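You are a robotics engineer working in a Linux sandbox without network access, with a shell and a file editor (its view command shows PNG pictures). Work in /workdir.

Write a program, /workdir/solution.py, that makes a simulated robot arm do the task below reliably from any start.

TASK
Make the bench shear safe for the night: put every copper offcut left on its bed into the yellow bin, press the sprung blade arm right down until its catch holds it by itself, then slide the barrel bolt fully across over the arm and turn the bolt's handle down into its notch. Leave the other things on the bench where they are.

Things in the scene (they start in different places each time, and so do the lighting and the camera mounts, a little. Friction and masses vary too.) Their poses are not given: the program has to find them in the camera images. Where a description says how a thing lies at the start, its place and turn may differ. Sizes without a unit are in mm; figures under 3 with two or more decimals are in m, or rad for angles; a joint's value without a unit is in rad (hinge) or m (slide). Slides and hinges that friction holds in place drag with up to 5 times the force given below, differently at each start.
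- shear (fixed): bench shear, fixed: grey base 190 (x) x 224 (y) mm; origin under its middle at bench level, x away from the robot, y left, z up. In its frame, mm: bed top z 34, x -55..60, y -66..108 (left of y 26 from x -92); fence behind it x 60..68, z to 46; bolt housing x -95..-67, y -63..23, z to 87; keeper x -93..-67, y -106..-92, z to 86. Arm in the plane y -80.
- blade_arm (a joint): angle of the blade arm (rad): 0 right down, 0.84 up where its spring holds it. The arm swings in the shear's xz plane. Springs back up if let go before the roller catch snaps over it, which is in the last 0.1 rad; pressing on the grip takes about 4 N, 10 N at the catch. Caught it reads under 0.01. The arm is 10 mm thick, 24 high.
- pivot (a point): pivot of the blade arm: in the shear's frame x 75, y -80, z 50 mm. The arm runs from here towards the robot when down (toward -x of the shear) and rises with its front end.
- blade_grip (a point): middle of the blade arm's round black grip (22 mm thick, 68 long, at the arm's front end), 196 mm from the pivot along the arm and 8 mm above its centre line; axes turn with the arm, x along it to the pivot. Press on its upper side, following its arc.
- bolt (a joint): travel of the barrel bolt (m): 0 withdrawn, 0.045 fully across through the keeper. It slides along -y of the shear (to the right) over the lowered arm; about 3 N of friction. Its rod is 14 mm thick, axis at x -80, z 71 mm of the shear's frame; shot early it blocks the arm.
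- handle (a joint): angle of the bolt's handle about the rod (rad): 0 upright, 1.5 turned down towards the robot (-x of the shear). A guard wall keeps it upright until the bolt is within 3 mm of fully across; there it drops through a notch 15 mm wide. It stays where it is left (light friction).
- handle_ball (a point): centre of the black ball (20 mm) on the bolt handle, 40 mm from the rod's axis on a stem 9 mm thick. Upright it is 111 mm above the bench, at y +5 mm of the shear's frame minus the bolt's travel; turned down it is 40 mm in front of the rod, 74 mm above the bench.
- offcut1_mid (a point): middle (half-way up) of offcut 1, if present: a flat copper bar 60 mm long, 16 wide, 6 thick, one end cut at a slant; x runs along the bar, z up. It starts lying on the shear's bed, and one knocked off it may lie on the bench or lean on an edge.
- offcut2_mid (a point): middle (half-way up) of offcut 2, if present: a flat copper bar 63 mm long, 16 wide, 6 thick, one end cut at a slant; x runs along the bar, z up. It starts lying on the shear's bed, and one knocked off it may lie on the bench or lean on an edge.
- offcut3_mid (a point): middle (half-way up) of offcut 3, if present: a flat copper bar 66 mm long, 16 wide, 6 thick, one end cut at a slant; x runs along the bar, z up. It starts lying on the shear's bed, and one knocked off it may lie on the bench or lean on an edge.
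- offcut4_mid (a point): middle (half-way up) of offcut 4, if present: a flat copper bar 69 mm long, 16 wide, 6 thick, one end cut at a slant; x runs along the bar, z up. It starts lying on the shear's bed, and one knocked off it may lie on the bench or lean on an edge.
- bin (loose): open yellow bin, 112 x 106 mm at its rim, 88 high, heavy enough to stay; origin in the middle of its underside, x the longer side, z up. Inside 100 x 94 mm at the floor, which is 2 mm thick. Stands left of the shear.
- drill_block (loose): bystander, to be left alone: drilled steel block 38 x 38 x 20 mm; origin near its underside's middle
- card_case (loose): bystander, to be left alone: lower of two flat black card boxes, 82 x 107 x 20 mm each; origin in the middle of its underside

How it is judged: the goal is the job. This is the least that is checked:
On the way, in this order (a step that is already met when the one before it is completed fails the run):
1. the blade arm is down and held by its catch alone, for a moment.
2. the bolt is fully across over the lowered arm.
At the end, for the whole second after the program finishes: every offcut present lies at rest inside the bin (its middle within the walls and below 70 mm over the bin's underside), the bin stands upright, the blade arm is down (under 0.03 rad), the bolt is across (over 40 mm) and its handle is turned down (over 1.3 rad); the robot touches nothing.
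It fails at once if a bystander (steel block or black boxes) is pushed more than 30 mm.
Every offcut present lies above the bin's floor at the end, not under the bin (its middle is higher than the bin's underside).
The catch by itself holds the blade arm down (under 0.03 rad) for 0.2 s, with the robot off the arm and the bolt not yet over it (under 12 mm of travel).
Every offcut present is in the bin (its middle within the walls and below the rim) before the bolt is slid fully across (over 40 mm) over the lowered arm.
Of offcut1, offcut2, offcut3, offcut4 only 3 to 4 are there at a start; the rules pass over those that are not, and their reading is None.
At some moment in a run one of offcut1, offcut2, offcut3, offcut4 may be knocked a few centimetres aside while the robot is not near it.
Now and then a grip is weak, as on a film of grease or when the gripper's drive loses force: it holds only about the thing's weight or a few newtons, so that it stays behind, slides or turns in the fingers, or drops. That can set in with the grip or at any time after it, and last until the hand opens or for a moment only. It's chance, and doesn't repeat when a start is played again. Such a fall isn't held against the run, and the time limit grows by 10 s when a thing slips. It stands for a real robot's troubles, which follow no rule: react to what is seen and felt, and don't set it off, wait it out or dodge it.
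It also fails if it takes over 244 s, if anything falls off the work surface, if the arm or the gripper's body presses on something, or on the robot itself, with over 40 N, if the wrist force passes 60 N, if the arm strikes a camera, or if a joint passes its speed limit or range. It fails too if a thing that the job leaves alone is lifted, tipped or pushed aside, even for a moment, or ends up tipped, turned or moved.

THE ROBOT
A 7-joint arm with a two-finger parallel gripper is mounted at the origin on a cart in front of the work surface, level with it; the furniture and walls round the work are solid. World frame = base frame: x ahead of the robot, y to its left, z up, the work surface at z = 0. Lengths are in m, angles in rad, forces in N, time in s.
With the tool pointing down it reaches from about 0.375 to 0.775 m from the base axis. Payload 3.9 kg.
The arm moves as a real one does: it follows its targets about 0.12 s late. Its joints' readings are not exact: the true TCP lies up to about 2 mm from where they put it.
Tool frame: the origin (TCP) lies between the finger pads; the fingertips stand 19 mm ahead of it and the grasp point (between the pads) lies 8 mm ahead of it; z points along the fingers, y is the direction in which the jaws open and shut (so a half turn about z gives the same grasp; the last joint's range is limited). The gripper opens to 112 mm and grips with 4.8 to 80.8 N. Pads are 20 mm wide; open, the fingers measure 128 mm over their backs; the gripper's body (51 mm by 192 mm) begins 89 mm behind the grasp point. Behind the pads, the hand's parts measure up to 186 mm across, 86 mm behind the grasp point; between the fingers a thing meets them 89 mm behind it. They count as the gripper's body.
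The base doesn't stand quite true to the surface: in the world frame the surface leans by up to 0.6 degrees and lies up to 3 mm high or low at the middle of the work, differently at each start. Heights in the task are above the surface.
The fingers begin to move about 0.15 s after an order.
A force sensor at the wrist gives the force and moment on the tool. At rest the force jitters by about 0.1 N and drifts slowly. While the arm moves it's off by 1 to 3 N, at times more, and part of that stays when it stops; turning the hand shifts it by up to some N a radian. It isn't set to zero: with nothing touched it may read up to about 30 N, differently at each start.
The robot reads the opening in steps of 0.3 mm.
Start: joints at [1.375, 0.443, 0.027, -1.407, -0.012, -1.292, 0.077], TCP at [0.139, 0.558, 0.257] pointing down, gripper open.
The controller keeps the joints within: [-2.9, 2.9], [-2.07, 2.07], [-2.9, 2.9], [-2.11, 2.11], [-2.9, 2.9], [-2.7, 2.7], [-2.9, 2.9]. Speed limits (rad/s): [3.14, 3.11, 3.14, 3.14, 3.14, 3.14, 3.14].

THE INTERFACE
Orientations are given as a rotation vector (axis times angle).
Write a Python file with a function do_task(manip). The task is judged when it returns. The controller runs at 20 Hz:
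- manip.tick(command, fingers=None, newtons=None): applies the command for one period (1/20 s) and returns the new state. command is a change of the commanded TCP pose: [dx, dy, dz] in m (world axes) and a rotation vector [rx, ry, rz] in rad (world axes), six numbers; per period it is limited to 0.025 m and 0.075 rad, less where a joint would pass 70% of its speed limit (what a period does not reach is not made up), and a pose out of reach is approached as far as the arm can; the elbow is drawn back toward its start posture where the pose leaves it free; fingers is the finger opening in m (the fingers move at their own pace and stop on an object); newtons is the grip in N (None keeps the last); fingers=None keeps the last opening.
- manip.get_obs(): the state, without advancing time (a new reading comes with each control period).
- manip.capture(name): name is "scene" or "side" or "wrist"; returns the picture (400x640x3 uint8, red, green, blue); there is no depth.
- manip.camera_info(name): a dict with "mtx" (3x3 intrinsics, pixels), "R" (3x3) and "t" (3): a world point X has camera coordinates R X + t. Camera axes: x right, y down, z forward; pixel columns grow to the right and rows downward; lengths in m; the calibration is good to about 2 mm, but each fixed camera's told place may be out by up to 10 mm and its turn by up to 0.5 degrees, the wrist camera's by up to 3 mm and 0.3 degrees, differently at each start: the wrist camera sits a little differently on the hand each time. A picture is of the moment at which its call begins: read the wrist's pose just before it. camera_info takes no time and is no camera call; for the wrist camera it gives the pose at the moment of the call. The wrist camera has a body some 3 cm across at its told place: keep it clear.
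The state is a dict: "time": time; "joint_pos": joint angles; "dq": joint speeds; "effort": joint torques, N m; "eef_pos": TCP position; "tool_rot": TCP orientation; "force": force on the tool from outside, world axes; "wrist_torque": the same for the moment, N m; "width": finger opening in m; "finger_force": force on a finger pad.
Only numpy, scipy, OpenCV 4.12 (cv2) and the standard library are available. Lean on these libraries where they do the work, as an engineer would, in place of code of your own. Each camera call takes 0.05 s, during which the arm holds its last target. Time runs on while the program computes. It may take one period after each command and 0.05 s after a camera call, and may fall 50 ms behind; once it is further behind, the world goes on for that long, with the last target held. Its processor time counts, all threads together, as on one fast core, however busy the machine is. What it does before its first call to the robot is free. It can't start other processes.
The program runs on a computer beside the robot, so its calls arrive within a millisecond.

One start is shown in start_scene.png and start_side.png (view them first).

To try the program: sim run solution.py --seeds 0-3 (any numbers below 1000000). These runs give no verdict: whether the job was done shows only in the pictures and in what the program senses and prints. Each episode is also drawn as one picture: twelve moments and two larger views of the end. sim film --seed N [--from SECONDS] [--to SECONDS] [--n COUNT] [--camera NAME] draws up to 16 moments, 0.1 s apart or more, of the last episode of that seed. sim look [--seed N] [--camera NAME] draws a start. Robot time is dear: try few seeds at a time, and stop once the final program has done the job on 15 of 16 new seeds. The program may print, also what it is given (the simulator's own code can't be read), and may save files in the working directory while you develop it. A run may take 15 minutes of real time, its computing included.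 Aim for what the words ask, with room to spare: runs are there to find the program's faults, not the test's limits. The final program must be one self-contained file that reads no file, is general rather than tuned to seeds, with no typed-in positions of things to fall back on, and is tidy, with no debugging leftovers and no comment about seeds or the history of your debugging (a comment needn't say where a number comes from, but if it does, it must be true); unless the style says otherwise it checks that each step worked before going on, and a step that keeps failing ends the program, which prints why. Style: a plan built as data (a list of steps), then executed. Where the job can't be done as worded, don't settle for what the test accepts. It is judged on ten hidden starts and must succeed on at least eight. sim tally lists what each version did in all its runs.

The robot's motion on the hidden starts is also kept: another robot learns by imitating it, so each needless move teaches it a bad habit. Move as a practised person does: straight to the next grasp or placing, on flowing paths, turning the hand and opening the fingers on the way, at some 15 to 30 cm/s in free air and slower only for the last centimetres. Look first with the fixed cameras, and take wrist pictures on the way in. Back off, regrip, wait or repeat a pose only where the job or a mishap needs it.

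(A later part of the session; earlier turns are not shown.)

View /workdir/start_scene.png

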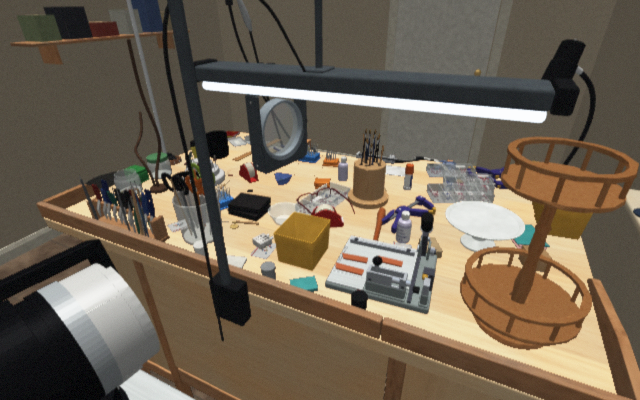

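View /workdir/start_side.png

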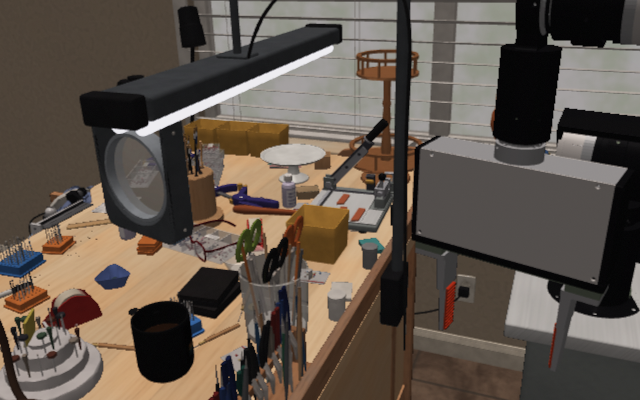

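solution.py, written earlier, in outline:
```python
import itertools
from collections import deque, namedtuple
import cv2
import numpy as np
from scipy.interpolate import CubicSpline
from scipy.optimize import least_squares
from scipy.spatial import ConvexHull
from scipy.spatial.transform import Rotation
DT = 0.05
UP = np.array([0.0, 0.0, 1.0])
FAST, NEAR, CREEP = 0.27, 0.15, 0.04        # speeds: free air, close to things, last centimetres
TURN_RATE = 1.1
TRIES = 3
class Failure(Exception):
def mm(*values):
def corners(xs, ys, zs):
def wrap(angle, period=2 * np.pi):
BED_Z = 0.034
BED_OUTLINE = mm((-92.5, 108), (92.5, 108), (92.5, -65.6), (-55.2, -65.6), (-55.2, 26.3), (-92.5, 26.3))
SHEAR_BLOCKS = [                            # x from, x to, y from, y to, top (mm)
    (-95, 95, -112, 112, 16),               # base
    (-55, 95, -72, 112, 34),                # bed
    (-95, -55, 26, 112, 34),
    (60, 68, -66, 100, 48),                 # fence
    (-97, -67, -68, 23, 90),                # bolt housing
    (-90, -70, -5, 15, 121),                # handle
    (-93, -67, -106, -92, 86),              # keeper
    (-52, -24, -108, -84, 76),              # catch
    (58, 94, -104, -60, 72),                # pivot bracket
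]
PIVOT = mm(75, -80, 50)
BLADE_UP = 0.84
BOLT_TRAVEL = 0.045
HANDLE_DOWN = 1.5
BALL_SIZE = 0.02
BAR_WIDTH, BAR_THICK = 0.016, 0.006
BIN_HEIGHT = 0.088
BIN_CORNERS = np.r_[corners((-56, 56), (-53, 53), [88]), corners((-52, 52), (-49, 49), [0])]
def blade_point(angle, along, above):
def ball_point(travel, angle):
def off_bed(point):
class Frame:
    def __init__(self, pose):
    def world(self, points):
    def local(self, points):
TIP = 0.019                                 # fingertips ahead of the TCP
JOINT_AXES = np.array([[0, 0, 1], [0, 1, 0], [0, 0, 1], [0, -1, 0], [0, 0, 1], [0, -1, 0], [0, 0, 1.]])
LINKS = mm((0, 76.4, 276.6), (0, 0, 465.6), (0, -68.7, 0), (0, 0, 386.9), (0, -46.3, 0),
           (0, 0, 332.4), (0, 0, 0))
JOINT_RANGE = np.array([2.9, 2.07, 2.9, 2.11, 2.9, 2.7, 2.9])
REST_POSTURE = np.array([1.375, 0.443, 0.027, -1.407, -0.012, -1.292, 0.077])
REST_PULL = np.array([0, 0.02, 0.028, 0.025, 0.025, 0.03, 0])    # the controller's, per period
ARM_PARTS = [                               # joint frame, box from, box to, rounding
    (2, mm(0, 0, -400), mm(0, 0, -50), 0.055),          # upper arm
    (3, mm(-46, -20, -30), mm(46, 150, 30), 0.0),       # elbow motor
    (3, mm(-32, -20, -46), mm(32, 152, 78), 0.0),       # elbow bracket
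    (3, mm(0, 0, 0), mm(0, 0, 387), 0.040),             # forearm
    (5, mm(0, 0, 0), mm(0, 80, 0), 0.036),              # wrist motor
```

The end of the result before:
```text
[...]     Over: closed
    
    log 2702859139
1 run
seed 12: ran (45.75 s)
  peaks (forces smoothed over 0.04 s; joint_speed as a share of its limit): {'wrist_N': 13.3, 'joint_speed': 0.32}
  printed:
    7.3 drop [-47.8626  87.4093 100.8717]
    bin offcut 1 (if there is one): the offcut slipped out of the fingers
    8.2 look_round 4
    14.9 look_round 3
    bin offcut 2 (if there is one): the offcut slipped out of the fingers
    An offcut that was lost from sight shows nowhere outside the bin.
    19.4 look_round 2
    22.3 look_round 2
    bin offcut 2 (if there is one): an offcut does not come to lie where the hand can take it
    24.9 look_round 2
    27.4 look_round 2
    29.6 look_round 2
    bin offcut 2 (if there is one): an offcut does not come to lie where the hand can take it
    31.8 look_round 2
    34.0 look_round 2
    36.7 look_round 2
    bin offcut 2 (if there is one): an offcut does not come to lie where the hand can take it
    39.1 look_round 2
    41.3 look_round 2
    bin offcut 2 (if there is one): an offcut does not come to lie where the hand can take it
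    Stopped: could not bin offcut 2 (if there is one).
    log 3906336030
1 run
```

```bash
cd /workdir && python3 an.py 2702859139 7.6 8.4 2; python3 an.py 3906336030 | head -70
```

View /workdir/d/a.png

```text
min clear 0.01686906174860312 8.25 gaps []
7.60 [-18.4  78.1  72.1] err [ 4.9 -0.5 -3.9] F [0. 0. 0.] w 0.5 ff 0.0 cl 37
7.70 [-9.1 77.7 70.3] err [ 5.5 -0.6 -2.1] F [ 0.5  0.4 -0.9] w 0.5 ff 0.0 cl 37
7.80 [ 0.7 77.2 69.7] err [ 5.7 -0.6 -1.5] F [ 0.2  0.8 -0.2] w 0.5 ff 0.0 cl 38
7.90 [10.7 76.6 69.7] err [ 5.7 -0.6 -1.5] F [ 0.4  0.6 -0.6] w 0.5 ff 0.0 cl 38
8.00 [20.7 76.  69.7] err [ 5.7 -0.6 -1.6] F [ 0.4  0.2 -0.4] w 0.5 ff 0.0 cl 35
8.10 [30.6 75.4 69.7] err [ 5.6 -0.6 -1.6] F [-0.1  0.1 -0.4] w 0.5 ff 0.0 cl 27
8.20 [39.9 74.9 69.2] err [ 4.3 -0.6 -2.1] F [ 0.5  0.1 -0.5] w 0.5 ff 0.0 cl 20
min clear 0.023882674275334758 5.95 gaps []
look_first 0.00 0.10 [0. 0.] 0.84 
   3.6 glance [ 557.2 -182.2    2.6 -162.8    0.1   -0.9] 0 [[-31.0, -9.0, 37.0], [19.0, -4.0, 37.0], [-49.0, 69.0, 37.0], [2.0, 75.0, 37.0]]
   4.1 glance [ 557.4 -182.6    2.8 -160.3    0.3   -1.7] 0 [[-31.0, -8.0, 37.0], [19.0, -3.0, 37.0], [-49.0, 69.0, 37.0], [2.0, 75.0, 37.0]]
choose_grasp 4.55 4.65 [0. 0.] 0.84 
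   5.5 glance [ 559.4 -184.1    1.5 -160.6    0.1   -1.5] 0 [[-31.0, -8.0, 37.0], [19.0, -3.0, 37.0], [-49.0, 69.0, 37.0], [2.0, 75.0, 37.0]]
pick 5.65 6.75 [0. 0.] 0.84 [ 525.2  -96.8   57.4 1315.2  338.6  -88.5   30. ]
carry_to_bin 6.75 7.90 [0. 0.] 0.84 
   9.2 glance [ 559.1 -184.4    1.5 -162.6   -0.    -1.8] 0 [[-31.0, -9.0, 37.0], [2.0, 74.0, 37.0], [-27.0, 140.0, 12.0], [19.0, -3.0, 37.0]]
   9.5 glance [ 558.5 -184.5    0.7 -161.5    0.8   -2.4] 0 [[-31.0, -9.0, 37.0], [19.0, -4.0, 37.0], [2.0, 75.0, 37.0], [-27.0, 140.0, 7.0]]
look_round 8.20 9.65 [0. 0.] 0.84 
choose_grasp 9.65 9.80 [0. 0.] 0.84 
choose_grasp 9.80 9.85 [0. 0.] 0.84 
   10.7 glance [ 559.9 -184.4    0.2 -160.     0.8   -2.4] 0 [[2.0, 75.0, 37.0], [-27.0, 140.0, 7.0], [-31.0, -9.0, 37.0], [19.0, -4.0, 37.0]]
pick 10.80 11.85 [0. 0.] 0.84 [ 571.6 -116.4   56.2 1289.   288.2  -83.4   30. ]
carry_to_bin 11.85 13.40 [0. 0.] 0.84 
choose_grasp 13.40 13.55 [0. 0.] 0.84 
choose_grasp 13.55 13.60 [0. 0.] 0.84 
   14.8 glance [ 559.5 -184.2    0.4 -161.1    0.2   -2.8] 1 [[-27.0, 141.0, 5.0], [19.0, -4.0, 37.0]]
   15.6 glance [ 559.  -184.2    0.7 -161.1    0.2   -3.9] 0 [[27.0, -7.0, 37.0], [10.0, 3.0, 37.0], [-27.0, 141.0, 4.0]]
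   15.9 glance [ 558.5 -184.3    1.4 -164.3   -0.1   -4.1] 0 [[27.0, -7.0, 37.0], [10.0, 2.0, 37.0], [-27.0, 139.0, 9.0]]
look_round 14.90 16.05 [0. 0.] 0.84 
choose_grasp 16.05 16.20 [0. 0.] 0.84 
choose_grasp 16.20 16.25 [0. 0.] 0.84 
   17.0 glance [ 559.1 -184.6    0.8 -162.5   -0.4   -4.7] 0 [[-27.0, 140.0, 5.0], [27.0, -7.0, 37.0], [10.0, 2.0, 37.0]]
pick 17.15 18.20 [0. 0.] 0.84 [ 577.1 -188.7   56.  1319.2  145.3  -37.3   47.8]
carry_to_bin 18.20 18.70 [0. 0.] 0.84 
choose_grasp 19.00 19.15 [0. 0.] 0.84 
choose_grasp 19.15 19.20 [0. 0.] 0.84 
   19.2 glance [ 559.3 -184.6    0.7 -162.    -0.6   -5.1] 2 [[-27.0, 141.0, 5.0]]
   19.9 glance [ 558.9 -184.5    0.7 -163.    -0.7   -5.6] 1 [[15.0, -0.0, 37.0], [-27.0, 140.0, 6.0]]
   20.2 glance [ 558.5 -184.3    1.5 -163.5   -0.8   -6.2] 1 [[16.0, -0.0, 37.0], [-28.0, 141.0, 4.0]]
   20.6 glance [ 558.5 -184.3    1.6 -163.4   -0.9   -6.2] 1 [[16.0, -0.0, 37.0], [-28.0, 140.0, 7.0]]
   21.1 glance [ 559.2 -184.2    1.9 -161.9   -1.3   -6. ] 1 [[-28.0, 140.0, 6.0], [16.0, -0.0, 37.0]]
look_round 19.35 21.25 [0. 0.] 0.84 
choose_grasp 21.25 21.35 [0. 0.] 0.84 
choose_grasp 21.35 21.40 [0. 0.] 0.84 
   22.1 glance [ 559.3 -184.6    0.9 -161.7   -1.8   -6.5] 1 [[-27.0, 140.0, 6.0]]
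   23.0 glance [ 559.  -184.4    0.8 -162.    -1.8   -6.4] 1 [[-27.0, 140.0, 6.0]]
   23.4 glance [ 558.6 -184.3    0.8 -163.4   -1.3   -6.7] 0 [[16.0, -1.0, 37.0], [-27.0, 140.0, 6.0]]
look_round 22.30 23.50 [0. 0.] 0.84 
choose_grasp 23.50 23.60 [0. 0.] 0.84 
choose_grasp 23.60 23.65 [0. 0.] 0.84 
   24.4 glance [ 559.1 -184.7    1.  -162.8   -1.8   -6.9] 0 [[14.0, 4.0, 37.0], [-27.0, 140.0, 6.0]]
choose_grasp 24.55 24.70 [0. 0.] 0.84 
choose_grasp 24.70 24.75 [0. 0.] 0.84 
   24.8 glance [ 559.2 -184.7    0.9 -162.9   -2.3   -7.3] 1 [[-27.0, 140.0, 5.0]]
   25.5 glance [ 559.  -184.4    0.6 -161.7   -2.4   -7.3] 1 [[-28.0, 141.0, 4.0]]
   25.9 glance [ 558.7 -184.3    1.2 -161.4   -2.4   -7.5] 0 [[15.0, -1.0, 37.0], [-27.0, 140.0, 5.0]]
look_round 24.90 26.00 [0. 0.] 0.84 
choose_grasp 26.00 26.10 [0. 0.] 0.84 
choose_grasp 26.10 26.15 [0. 0.] 0.84 
   26.9 glance [ 559.1 -184.7    1.  -162.5   -2.7   -7.7] 0 [[14.0, 6.0, 37.0], [-27.0, 140.0, 6.0]]
choose_grasp 27.05 27.20 [0. 0.] 0.84 
choose_grasp 27.20 27.25 [0. 0.] 0.84 
   27.2 glance [ 559.2 -184.8    1.  -162.9   -3.3   -8. ] 1 [[-27.0, 140.0, 6.0]]
   28.0 glance [ 559.1 -184.5    0.9 -161.5   -3.9   -7.8] 1 [[-27.0, 140.0, 6.0]]
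   28.4 glance [ 558.7 -184.3    1.5 -161.4   -3.8   -8.3] 0 [[15.0, -0.0, 37.0], [-27.0, 140.0, 6.0]]
look_round 27.40 28.50 [0. 0.] 0.84 
choose_grasp 28.50 28.60 [0. 0.] 0.84 
choose_grasp 28.60 28.65 [0. 0.] 0.84 
   29.4 glance [ 559.1 -184.7    1.1 -162.6   -4.1   -8.4] 1 [[-27.0, 140.0, 7.0]]
   30.2 glance [ 559.1 -184.5    0.8 -161.    -4.3   -8.3] 1 [[-27.0, 140.0, 7.0]]
   30.6 glance [ 558.5 -184.4    1.4 -163.9   -3.9   -8. ] 0 [[16.0, -1.0, 37.0], [-28.0, 140.0, 6.0]]
look_round 29.55 30.75 [0. 0.] 0.84 
choose_grasp 30.75 30.85 [0. 0.] 0.84 
choose_grasp 30.85 30.90 [0. 0.] 0.84 
   31.6 glance [ 559.1 -184.7    1.  -162.    -4.5   -8.1] 1 [[-28.0, 140.0, 5.0]]
   32.5 glance [ 558.9 -184.4    0.8 -161.8   -4.2   -7.9] 1 [[-28.0, 140.0, 5.0]]
   32.9 glance [ 558.5 -184.4    1.7 -163.9   -4.1   -7.7] 0 [[16.0, -1.0, 37.0], [-27.0, 140.0, 6.0]]
```

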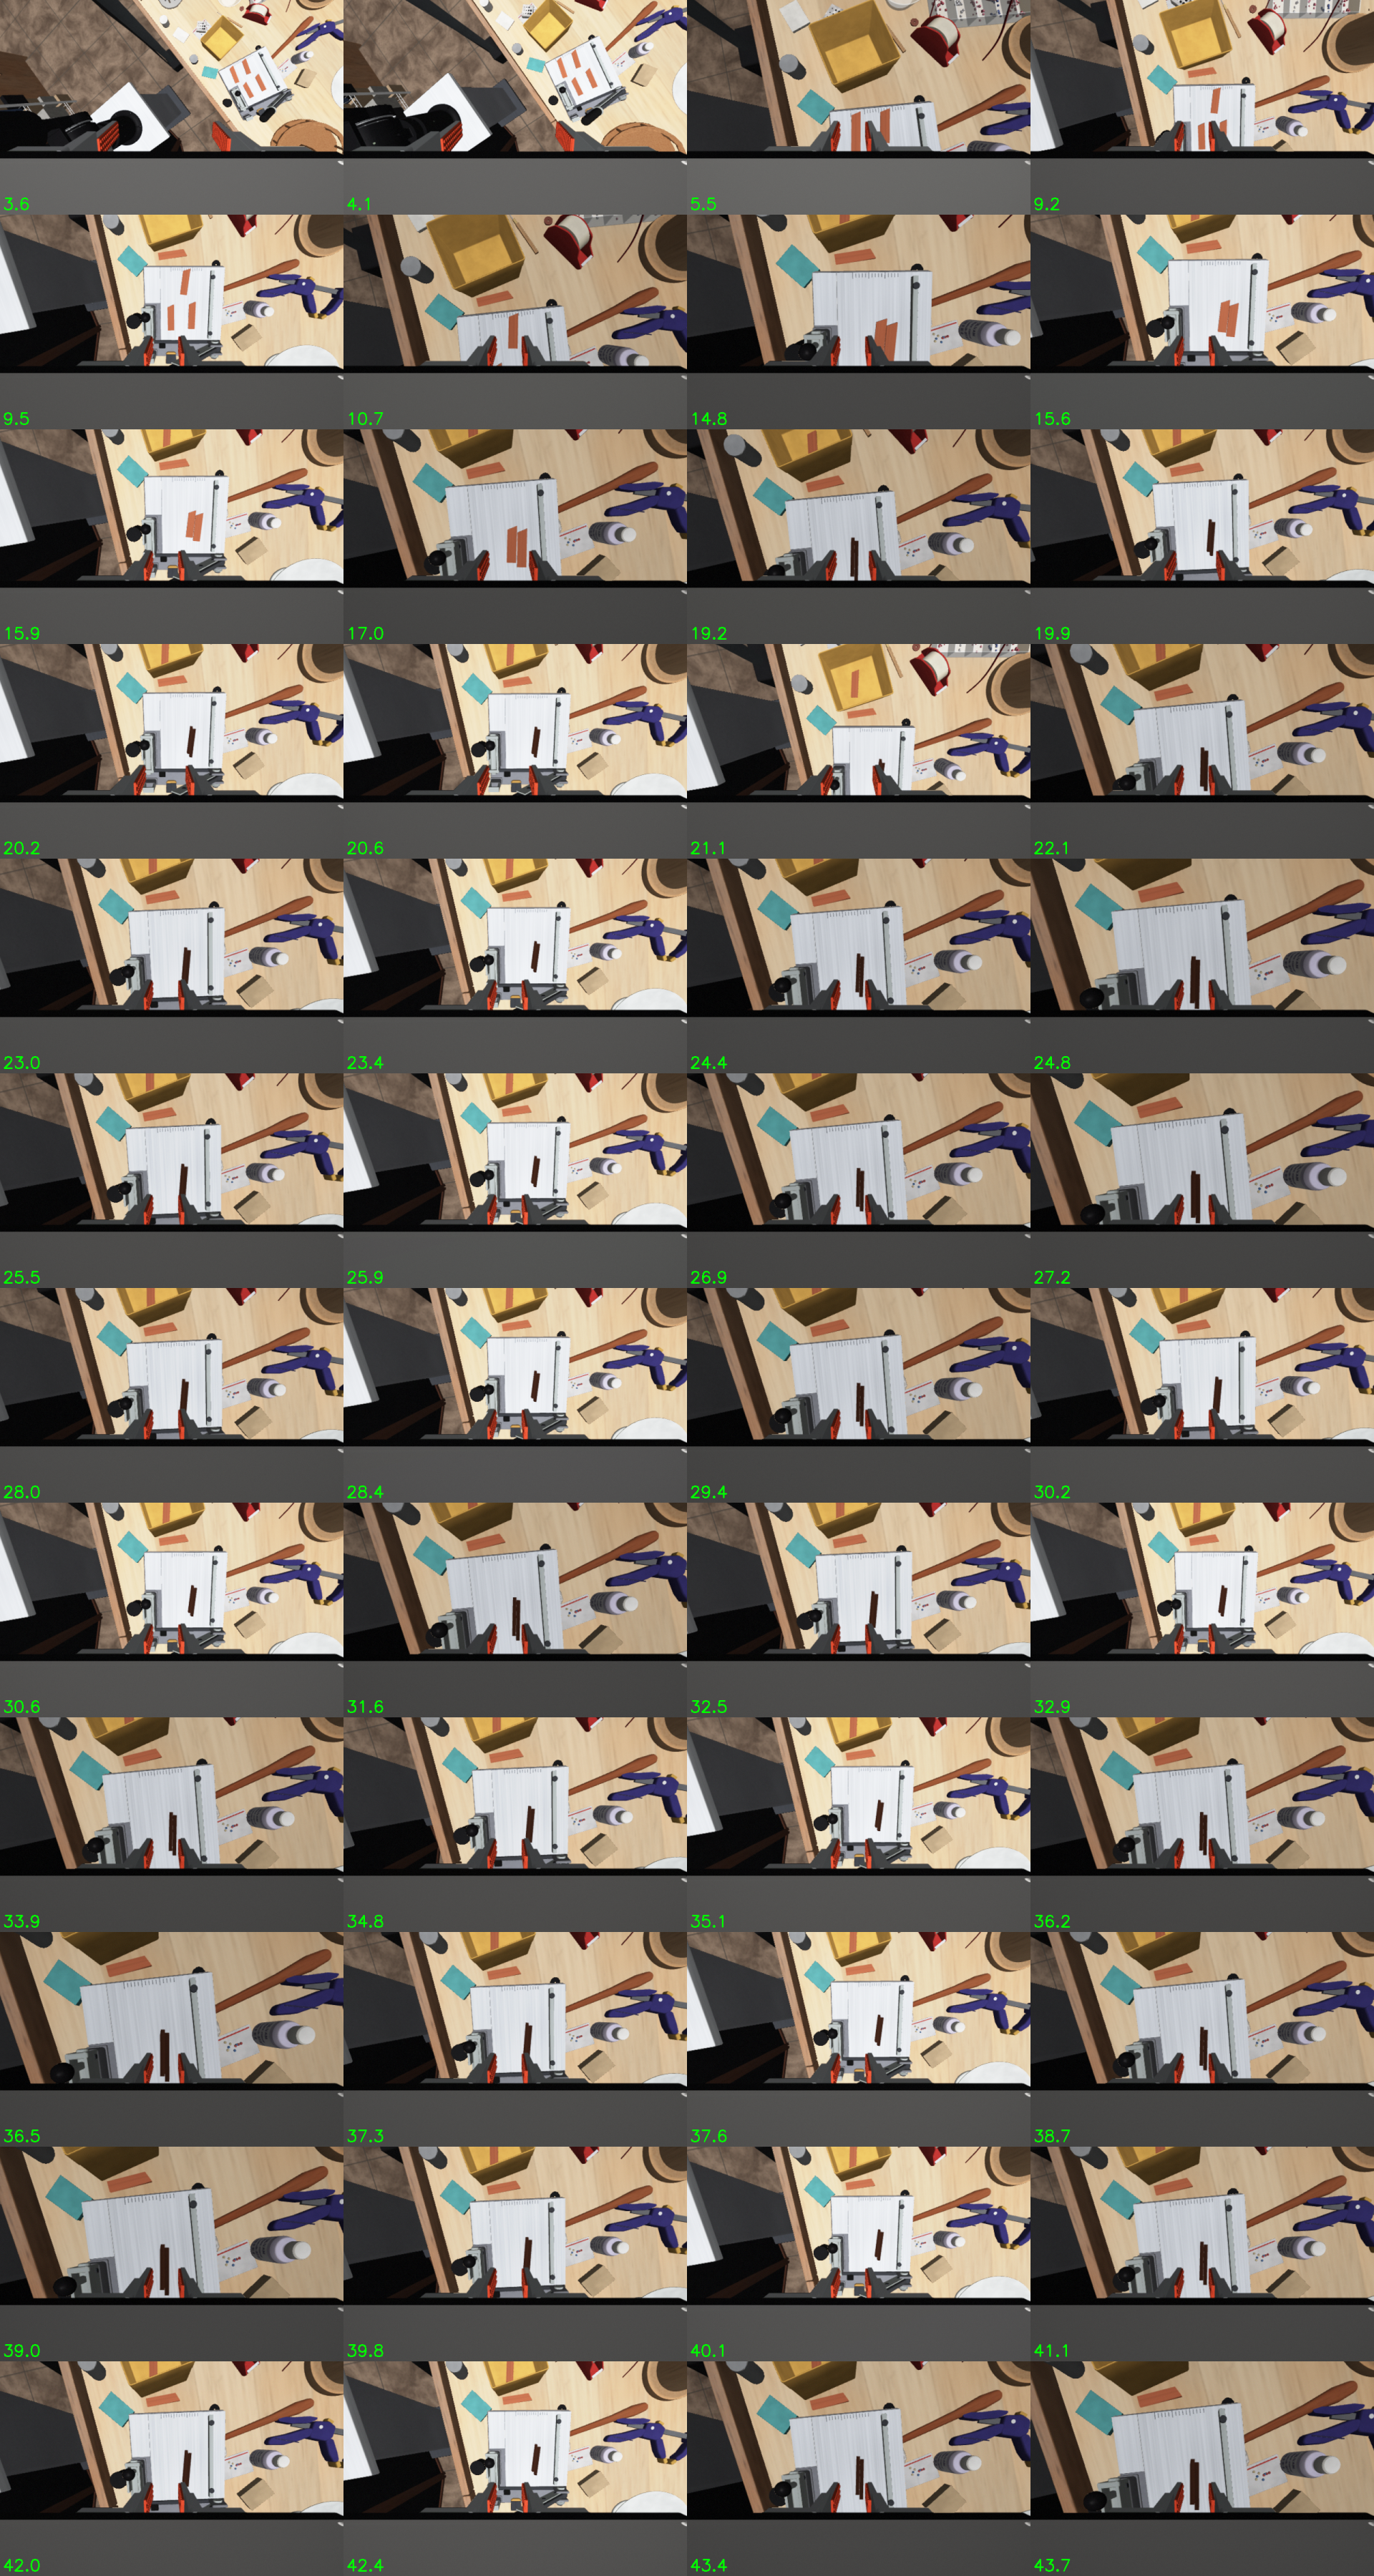

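```bash
cd /workdir && python3 an.py 3906336030 17.6 19.2; python3 an.py 2702859139 6.2 7.5 2; cat > q.py <<'EOF'
import pickle,numpy as np,cv2
from solution import *
np.set_printoptions(precision=1,suppress=True,linewidth=190,legacy='1.25')
L,P,EV=pickle.load(open('logs/2702859139.pkl','rb'))
for c,o,a in L[-3:]:
  q=o['joint_pos'][None];origins,rots=kinematics(q);print(o['time'],origins[:,0]*1000,rots[5,0]*100,o['effort'])
for joint,low,high,rounding in ARM_PARTS:
    points = (FURNITURE[:, :3] - origins[joint if joint < 6 else 7][:, None]) @ rots[joint]
    d=np.sqrt((np.maximum(np.maximum(low - points, points - high), 0) ** 2).sum(2))[0]-FURNITURE[:,3]-rounding
    print(joint,d.min()*1000,FURNITURE[d.argmin()]*1000,points[0,d.argmin()]*1000)
L,P,EV=pickle.load(open('logs/3906336030.pkl','rb'))
I=[p for p in P if abs(p[3]['time']-17)<.1 or abs(p[3]['time']-24.8)<.1]
cv2.imwrite('d/a.png',np.hstack([cv2.resize(p[2][100:290,250:420,::-1],None,fx=4,fy=4) for p in I]))
w=np.array([200,200,210.])
for p in I[1:]:print(cv2.cvtColor(p[2].astype(np.float32)/255,cv2.COLOR_RGB2HSV)[215,315:340]*[1,100,100])
EOF
python3 q.py; sim film --seed 13 --from 8.2 --to 8.3 --n 1 --camera side | tail -1
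```

View /workdir/d/a.png

```text
min clear 0.023882674275334758 5.95 gaps []
17.60 [19.3  2.  45. ] err [-0.4 -0.3 -4.4] F [0. 0. 0.] w 47.8 ff 0.0 cl 34
17.65 [19.2  2.1 42.3] err [-0.3 -0.4 -3.3] F [-0.3 -0.   0.2] w 47.8 ff 0.0 cl 34
17.70 [19.1  2.2 40.3] err [-0.2 -0.4 -2.6] F [ 0.1 -0.3  0.6] w 47.8 ff 0.0 cl 34
17.75 [19.1  2.3 38.9] err [-0.2 -0.5 -2. ] F [-0.3 -0.3  0.3] w 47.8 ff 0.0 cl 35
17.80 [19.1  2.4 38. ] err [-0.2 -0.6 -1.5] F [-0.1  0.   0.5] w 47.8 ff 0.0 cl 35
17.85 [19.1  2.5 37.5] err [-0.3 -0.7 -1.2] F [-0.2 -0.1  0.3] w 47.8 ff 0.0 cl 35
17.90 [19.2  2.6 37.3] err [-0.3 -0.8 -1. ] F [0.  0.  0.5] w 47.8 ff 0.0 cl 35
17.95 [19.2  2.7 37.2] err [-0.3 -0.9 -0.9] F [0.  0.1 0.7] w 47.8 ff 0.0 cl 35
18.00 [19.2  2.8 37.1] err [-0.3 -1.  -0.8] F [ 0.1 -0.   0.8] w 47.8 ff 0.0 cl 35
18.05 [19.2  2.9 37.1] err [-0.3 -1.1 -0.8] F [-0.  -0.   0.8] w 45.2 ff 0.0 cl 35
18.10 [19.2  3.  37. ] err [-0.3 -1.2 -0.7] F [-0.   0.3  0.6] w 39.9 ff 0.0 cl 35
18.15 [19.1  2.8 37. ] err [-0.2 -1.  -0.6] F [ 0.1 -0.2  0.5] w 34.2 ff 0.0 cl 35
18.20 [19.1  2.6 37. ] err [-0.3 -0.9 -0.7] F [-0.3  0.6  4.7] w 31.1 ff 25.0 cl 35
18.25 [19.1  2.6 37. ] err [-0.3 -0.8 -0.6] F [-0.5  0.6  4.9] w 31.1 ff 25.0 cl 36
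18.30 [19.2  2.6 36.9] err [-0.3 -0.8 -0.1] F [-0.3  0.9  5. ] w 31.1 ff 25.0 cl 36
18.35 [19.2  2.5 36.9] err [-0.3 -0.8  1.4] F [-0.4  0.8  5.2] w 31.1 ff 25.0 cl 36
18.40 [19.2  2.4 36.9] err [-0.3 -0.7  4.4] F [0.6 0.9 5.1] w 31.1 ff 25.0 cl 36
18.45 [18.   2.5 37.4] err [ 0.8 -0.7  8.4] F [ 0.9 -0.1 -0.4] w 31.1 ff 25.0 cl 36
18.50 [15.7  2.7 39.9] err [ 3.  -0.9 11.9] F [-0.1  0.5  3.5] w 30.5 ff 25.0 cl 36
18.55 [15.9  2.7 46. ] err [ 2.9 -0.9 12.9] F [ 1.4  0.8 26.4] w 24.8 ff 24.8 cl 35
18.60 [17.   2.5 53.5] err [ 1.8 -0.3 12.7] F [ 0.5 -0.8  2.1] w 12.3 ff 0.0 cl 35
18.65 [16.2  3.1 60.4] err [ 2.2  1.  12.8] F [ 0.1 -0.9  0.3] w 4.4 ff 0.0 cl 35
18.70 [15.7  4.  67.4] err [ 1.8  3.9 12.1] F [ 0.1 -0.6  0.7] w 1.6 ff 0.0 cl 34
18.75 [17.   6.5 75.3] err [-0.9  7.9  9.8] F [-0.4 -0.4  1.1] w 0.5 ff 0.0 cl 34
18.80 [18.8 10.3 82.4] err [-2.4  4.2  3.2] F [0.7 1.1 2. ] w 0.5 ff 0.0 cl 33
18.85 [19.1 12.6 86.8] err [-2.7  2.   0.4] F [0.5 0.9 1.6] w 0.5 ff 0.0 cl 33
18.90 [18.5 13.6 89.3] err [-2.   1.   0.9] F [-0.   0.1  0.7] w 3.1 ff 0.0 cl 33
18.95 [17.1 14.2 91.3] err [-0.7  0.4  3.4] F [0.8 0.2 0.2] w 8.1 ff 0.0 cl 33
19.00 [14.8 14.8 93.7] err [ 1.6 -0.2  7. ] F [-0.3  0.1 -0.2] w 14.1 ff 0.0 cl 32
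19.05 [13.2 15.4 97.9] err [ 3.1 -0.7  9.4] F [-0.6  0.3 -0.3] w 20.1 ff 0.0 cl 32
19.10 [ 13.5  15.6 104. ] err [ 2.8 -1.   9.7] F [-0.7 -0.2  0.6] w 26.4 ff 0.0 cl 33
19.15 [ 14.6  15.7 110.7] err [ 1.8 -1.   8. ] F [-0.3  0.2  0.8] w 32.6 ff 0.0 cl 32
19.20 [ 15.6  15.6 116.7] err [ 0.9 -0.9  5.4] F [-0.3  0.6  1.2] w 38.9 ff 0.0 cl 32
min clear 0.01686906174860312 8.25 gaps []
6.20 [-48.5  80.1  42.4] err [-0.  -0.4 -2.6] F [0. 0. 0.] w 30.0 ff 0.0 cl 33
6.30 [-48.3  80.6  40. ] err [-0.3 -0.8 -1.6] F [-0.  -0.1 -0.1] w 30.0 ff 0.0 cl 34
6.40 [-48.   81.1  39.3] err [-0.6 -1.4 -1.2] F [0.2 0.1 0.3] w 30.0 ff 0.0 cl 35
6.50 [-48.2  80.7  38.9] err [-0.4 -1.  -0.7] F [-0.  -0.2  0. ] w 30.0 ff 0.0 cl 35
6.60 [-48.4  80.5  38.5] err [-0.1 -0.8 -0.3] F [-0.  -0.3  0. ] w 27.4 ff 0.0 cl 36
6.70 [-48.7  80.4  38.1] err [ 0.1 -0.7  0.1] F [ 0.1 -0.3 -0.1] w 16.4 ff 0.1 cl 36
6.80 [-48.7  80.4  38. ] err [ 0.1 -0.7  0.2] F [-0.7 -0.4  7. ] w 14.9 ff 25.0 cl 36
6.90 [-48.6  80.4  38. ] err [ 0.  -0.7  1.5] F [-2.1 -0.4 11.6] w 14.9 ff 25.0 cl 37
7.00 [-48.7  79.9  38.3] err [ 0.1 -0.2  6.2] F [ 0.8 -0.6 -1. ] w 15.9 ff 1.6 cl 37
7.10 [-50.5  80.3  44. ] err [ 1.8 -0.6  9.1] F [ 0.1 -0.5 -0.8] w 8.9 ff 0.0 cl 38
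7.20 [-51.3  80.7  53.8] err [ 4. -1.  8.] F [-0.8  0.1  0.2] w 1.0 ff 0.0 cl 37
7.30 [-46.5  80.   63.3] err [ 4.3 -0.7  3.5] F [-0.6 -0.1  0.7] w 0.5 ff 0.0 cl 37
7.40 [-38.5  79.3  69.8] err [ 5.  -0.4 -1.7] F [-0.6 -0.4  0.8] w 0.5 ff 0.0 cl 37
7.50 [-27.8  78.5  73.3] err [ 4.4 -0.3 -5.1] F [-0.  -0.3  1.2] w 0.5 ff 0.0 cl 36
8.15 [[   0.     0.     0. ]
 [  29.6   70.4  276.6]
 [ 317.   -50.3  622.5]
 [ 296.4 -115.6  616.8]
 [ 615.3 -198.5  414. ]
 [ 595.5 -237.5  398.8]
 [ 613.2 -124.6   86.7]
 [ 613.2 -124.6   86.7]] [[-90.2  42.8   5.3]
 [ 41.9  84.2  34. ]
 [ 10.   32.9 -93.9]] [ -9.9 -24.6   5.3  17.6  -1.7  -1.7   0.5]
8.2 [[   0.     0.     0. ]
 [  29.6   70.4  276.6]
 [ 319.4  -51.5  620.1]
 [ 298.9 -116.8  614.2]
 [ 619.4 -199.2  413.7]
 [ 599.8 -238.3  398.4]
 [ 617.6 -125.4   86.3]
 [ 617.6 -125.4   86.3]] [[-90.5  42.3   5.3]
 [ 41.5  84.4  34. ]
 [  9.9  32.9 -93.9]] [-10.  -25.5   5.1  16.6  -1.6  -1.7   0.5]
8.25 [[   0.     0.     0. ]
 [  29.6   70.4  276.6]
 [ 321.6  -52.5  617.8]
 [ 301.2 -117.9  611.7]
 [ 622.9 -199.7  412.9]
 [ 603.5 -238.9  397.6]
 [ 621.2 -126.    85.5]
 [ 621.2 -126.    85.5]] [[-90.6  41.9   5.3]
 [ 41.1  84.6  34. ]
 [  9.7  33.  -93.9]] [-10.1 -27.    4.9  15.8  -1.6  -1.6   0.5]
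2 74.43875634198871 [370.  88. 589.  21.] [ 31.5 145.4 -27.9]
3 41.767764595911885 [370.  88. 570.  21.] [ 49.8 212.4  35. ]
3 41.152609376079006 [370.  88. 589.  21.] [ 33.6 214.1  25.3]
3 20.903184429548325 [ 705.  -206.7  385.    26. ] [-16.4  15.3 471. ]
5 16.869061748603123 [ 705. -180.  385.   26.] [-69.   88.2  37.3]
6 44.65678269156933 [ 705.  -233.3  385.    26. ] [ -15.1  -99.5 -313.2]
6 72.04021613499393 [ 705. -180.  385.   26.] [ -64.6  -91.5 -295.1]
6 91.11122926515797 [ 705.  -126.7  385.    26. ] [-114.1  -83.5 -277. ]
[[280.    2.3  50.2]
 [212.7   5.6  76.9]
 [216.    5.1  76.9]
 [216.    5.1  76.5]
 [216.    5.2  75.7]
 [216.    5.2  75.7]
 [220.    6.1  77.6]
 [218.2   5.5  78.4]
 [212.7   5.4  79.6]
 [218.2   5.4  79.2]
 [210.    5.1  77.3]
 [210.    5.2  76.1]
 [216.    5.2  74.9]
 [216.    5.2  74.9]
 [212.7   5.7  76.1]
 [223.6   5.5  78. ]
 [218.2   5.4  79.6]
 [220.    4.4  79.6]
 [218.2   5.4  79.2]
 [212.7   5.5  78. ]
 [212.7   5.6  77.6]
 [218.2   5.6  76.9]
 [222.    5.1  77.6]
 [216.    5.1  77.3]
 [212.7   5.6  77.6]]
picture: /workdir/pics/part_0_13.png
```

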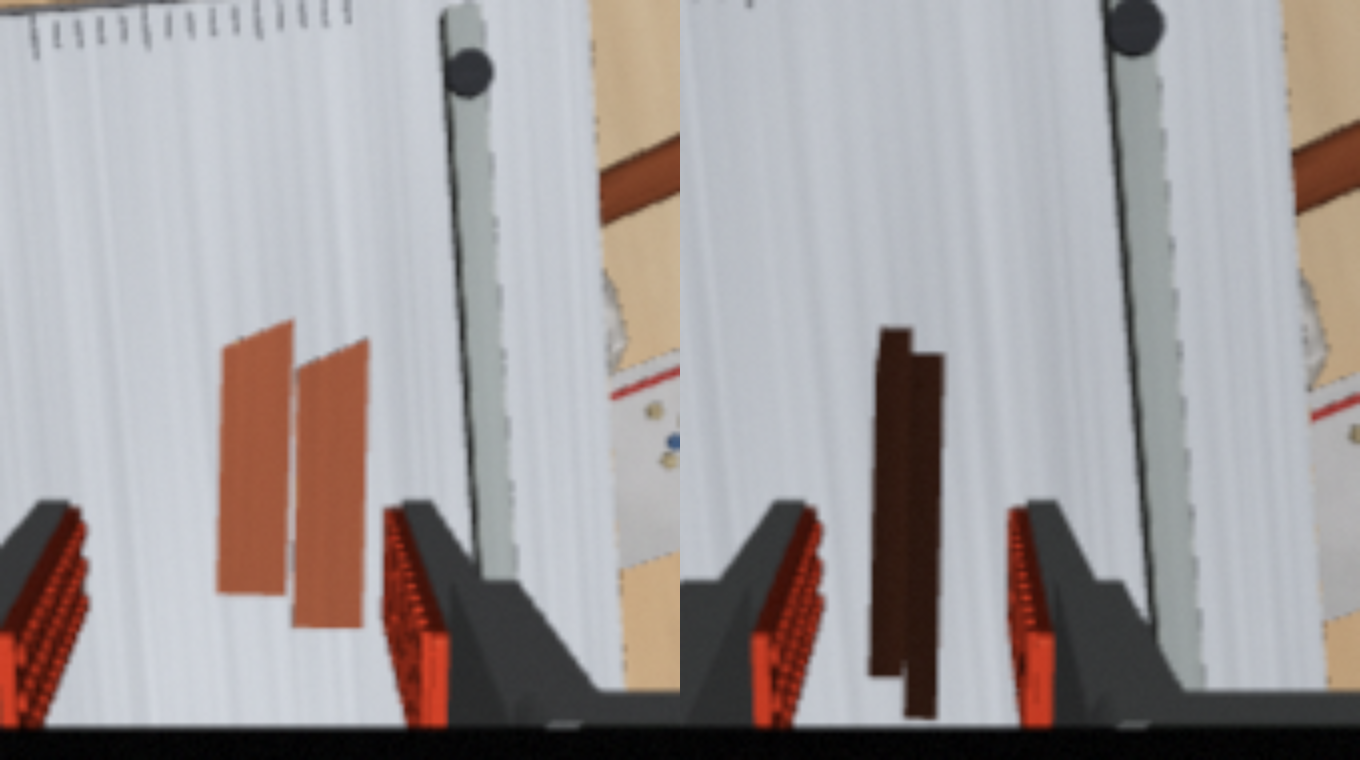

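```bash
cd /workdir && ls st | head -3; sed -n 1,25p tp.py; cat > q.py <<'EOF'
import pickle,numpy as np,cv2,glob
from solution import *
D=pickle.load(open(sorted(glob.glob('st/*.pkl'))[0],'rb'));print(type(D),D.keys() if hasattr(D,'keys') else len(D))
EOF
python3 q.py
```

View /workdir/pics/part_0_13.png

```text
1004920889.pkl
1018294060.pkl
1092258986.pkl
import pickle,time,cv2,numpy as np
from solution import *
np.set_printoptions(legacy='1.25')
np.set_printoptions(precision=4,suppress=True,linewidth=170)
class M:
    def __init__(s,D):s.D=D
    def get_obs(s):return s.D['obs']
    def camera_info(s,n):return s.D[n][0]
    def capture(s,n):return s.D[n][1]
    def tick(s,*a):return s.D['obs']
def draw(v,sh,b,bars=()):
    im=cv2.resize(v.image[...,::-1],None,fx=3,fy=3,interpolation=cv2.INTER_CUBIC)
    P=lambda X:((v.project(X)+.5)*3).astype(np.int32)
    cv2.polylines(im,[P(sh.world(np.c_[BED_OUTLINE,[BED_Z]*6]))],1,(0,200,0))
    cv2.polylines(im,[cv2.convexHull(P(b.world(BIN_CORNERS)))],1,(255,0,0))
    cv2.circle(im,tuple(map(int,P(sh.world(ball_point(0,0))))),2,(0,255,0),-1)
    for x in bars:cv2.polylines(im,[P(sh.world(x.points()[[0,0,-1,-1],[0,2,2,0]]))],1,(255,0,0))
    return im
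if __name__=='__main__':
  I=[]
  for k in open('st/order.txt').read().split():
    m=M(pickle.load(open('st/%s.pkl'%k,'rb')));j=Job(m);t=time.process_time()
    try:j.look_first()
    except Failure as f:print(f);continue
    t=time.process_time()-t;v=j.picture('scene')
<class 'dict'> dict_keys(['obs', 'scene', 'wrist'])
```

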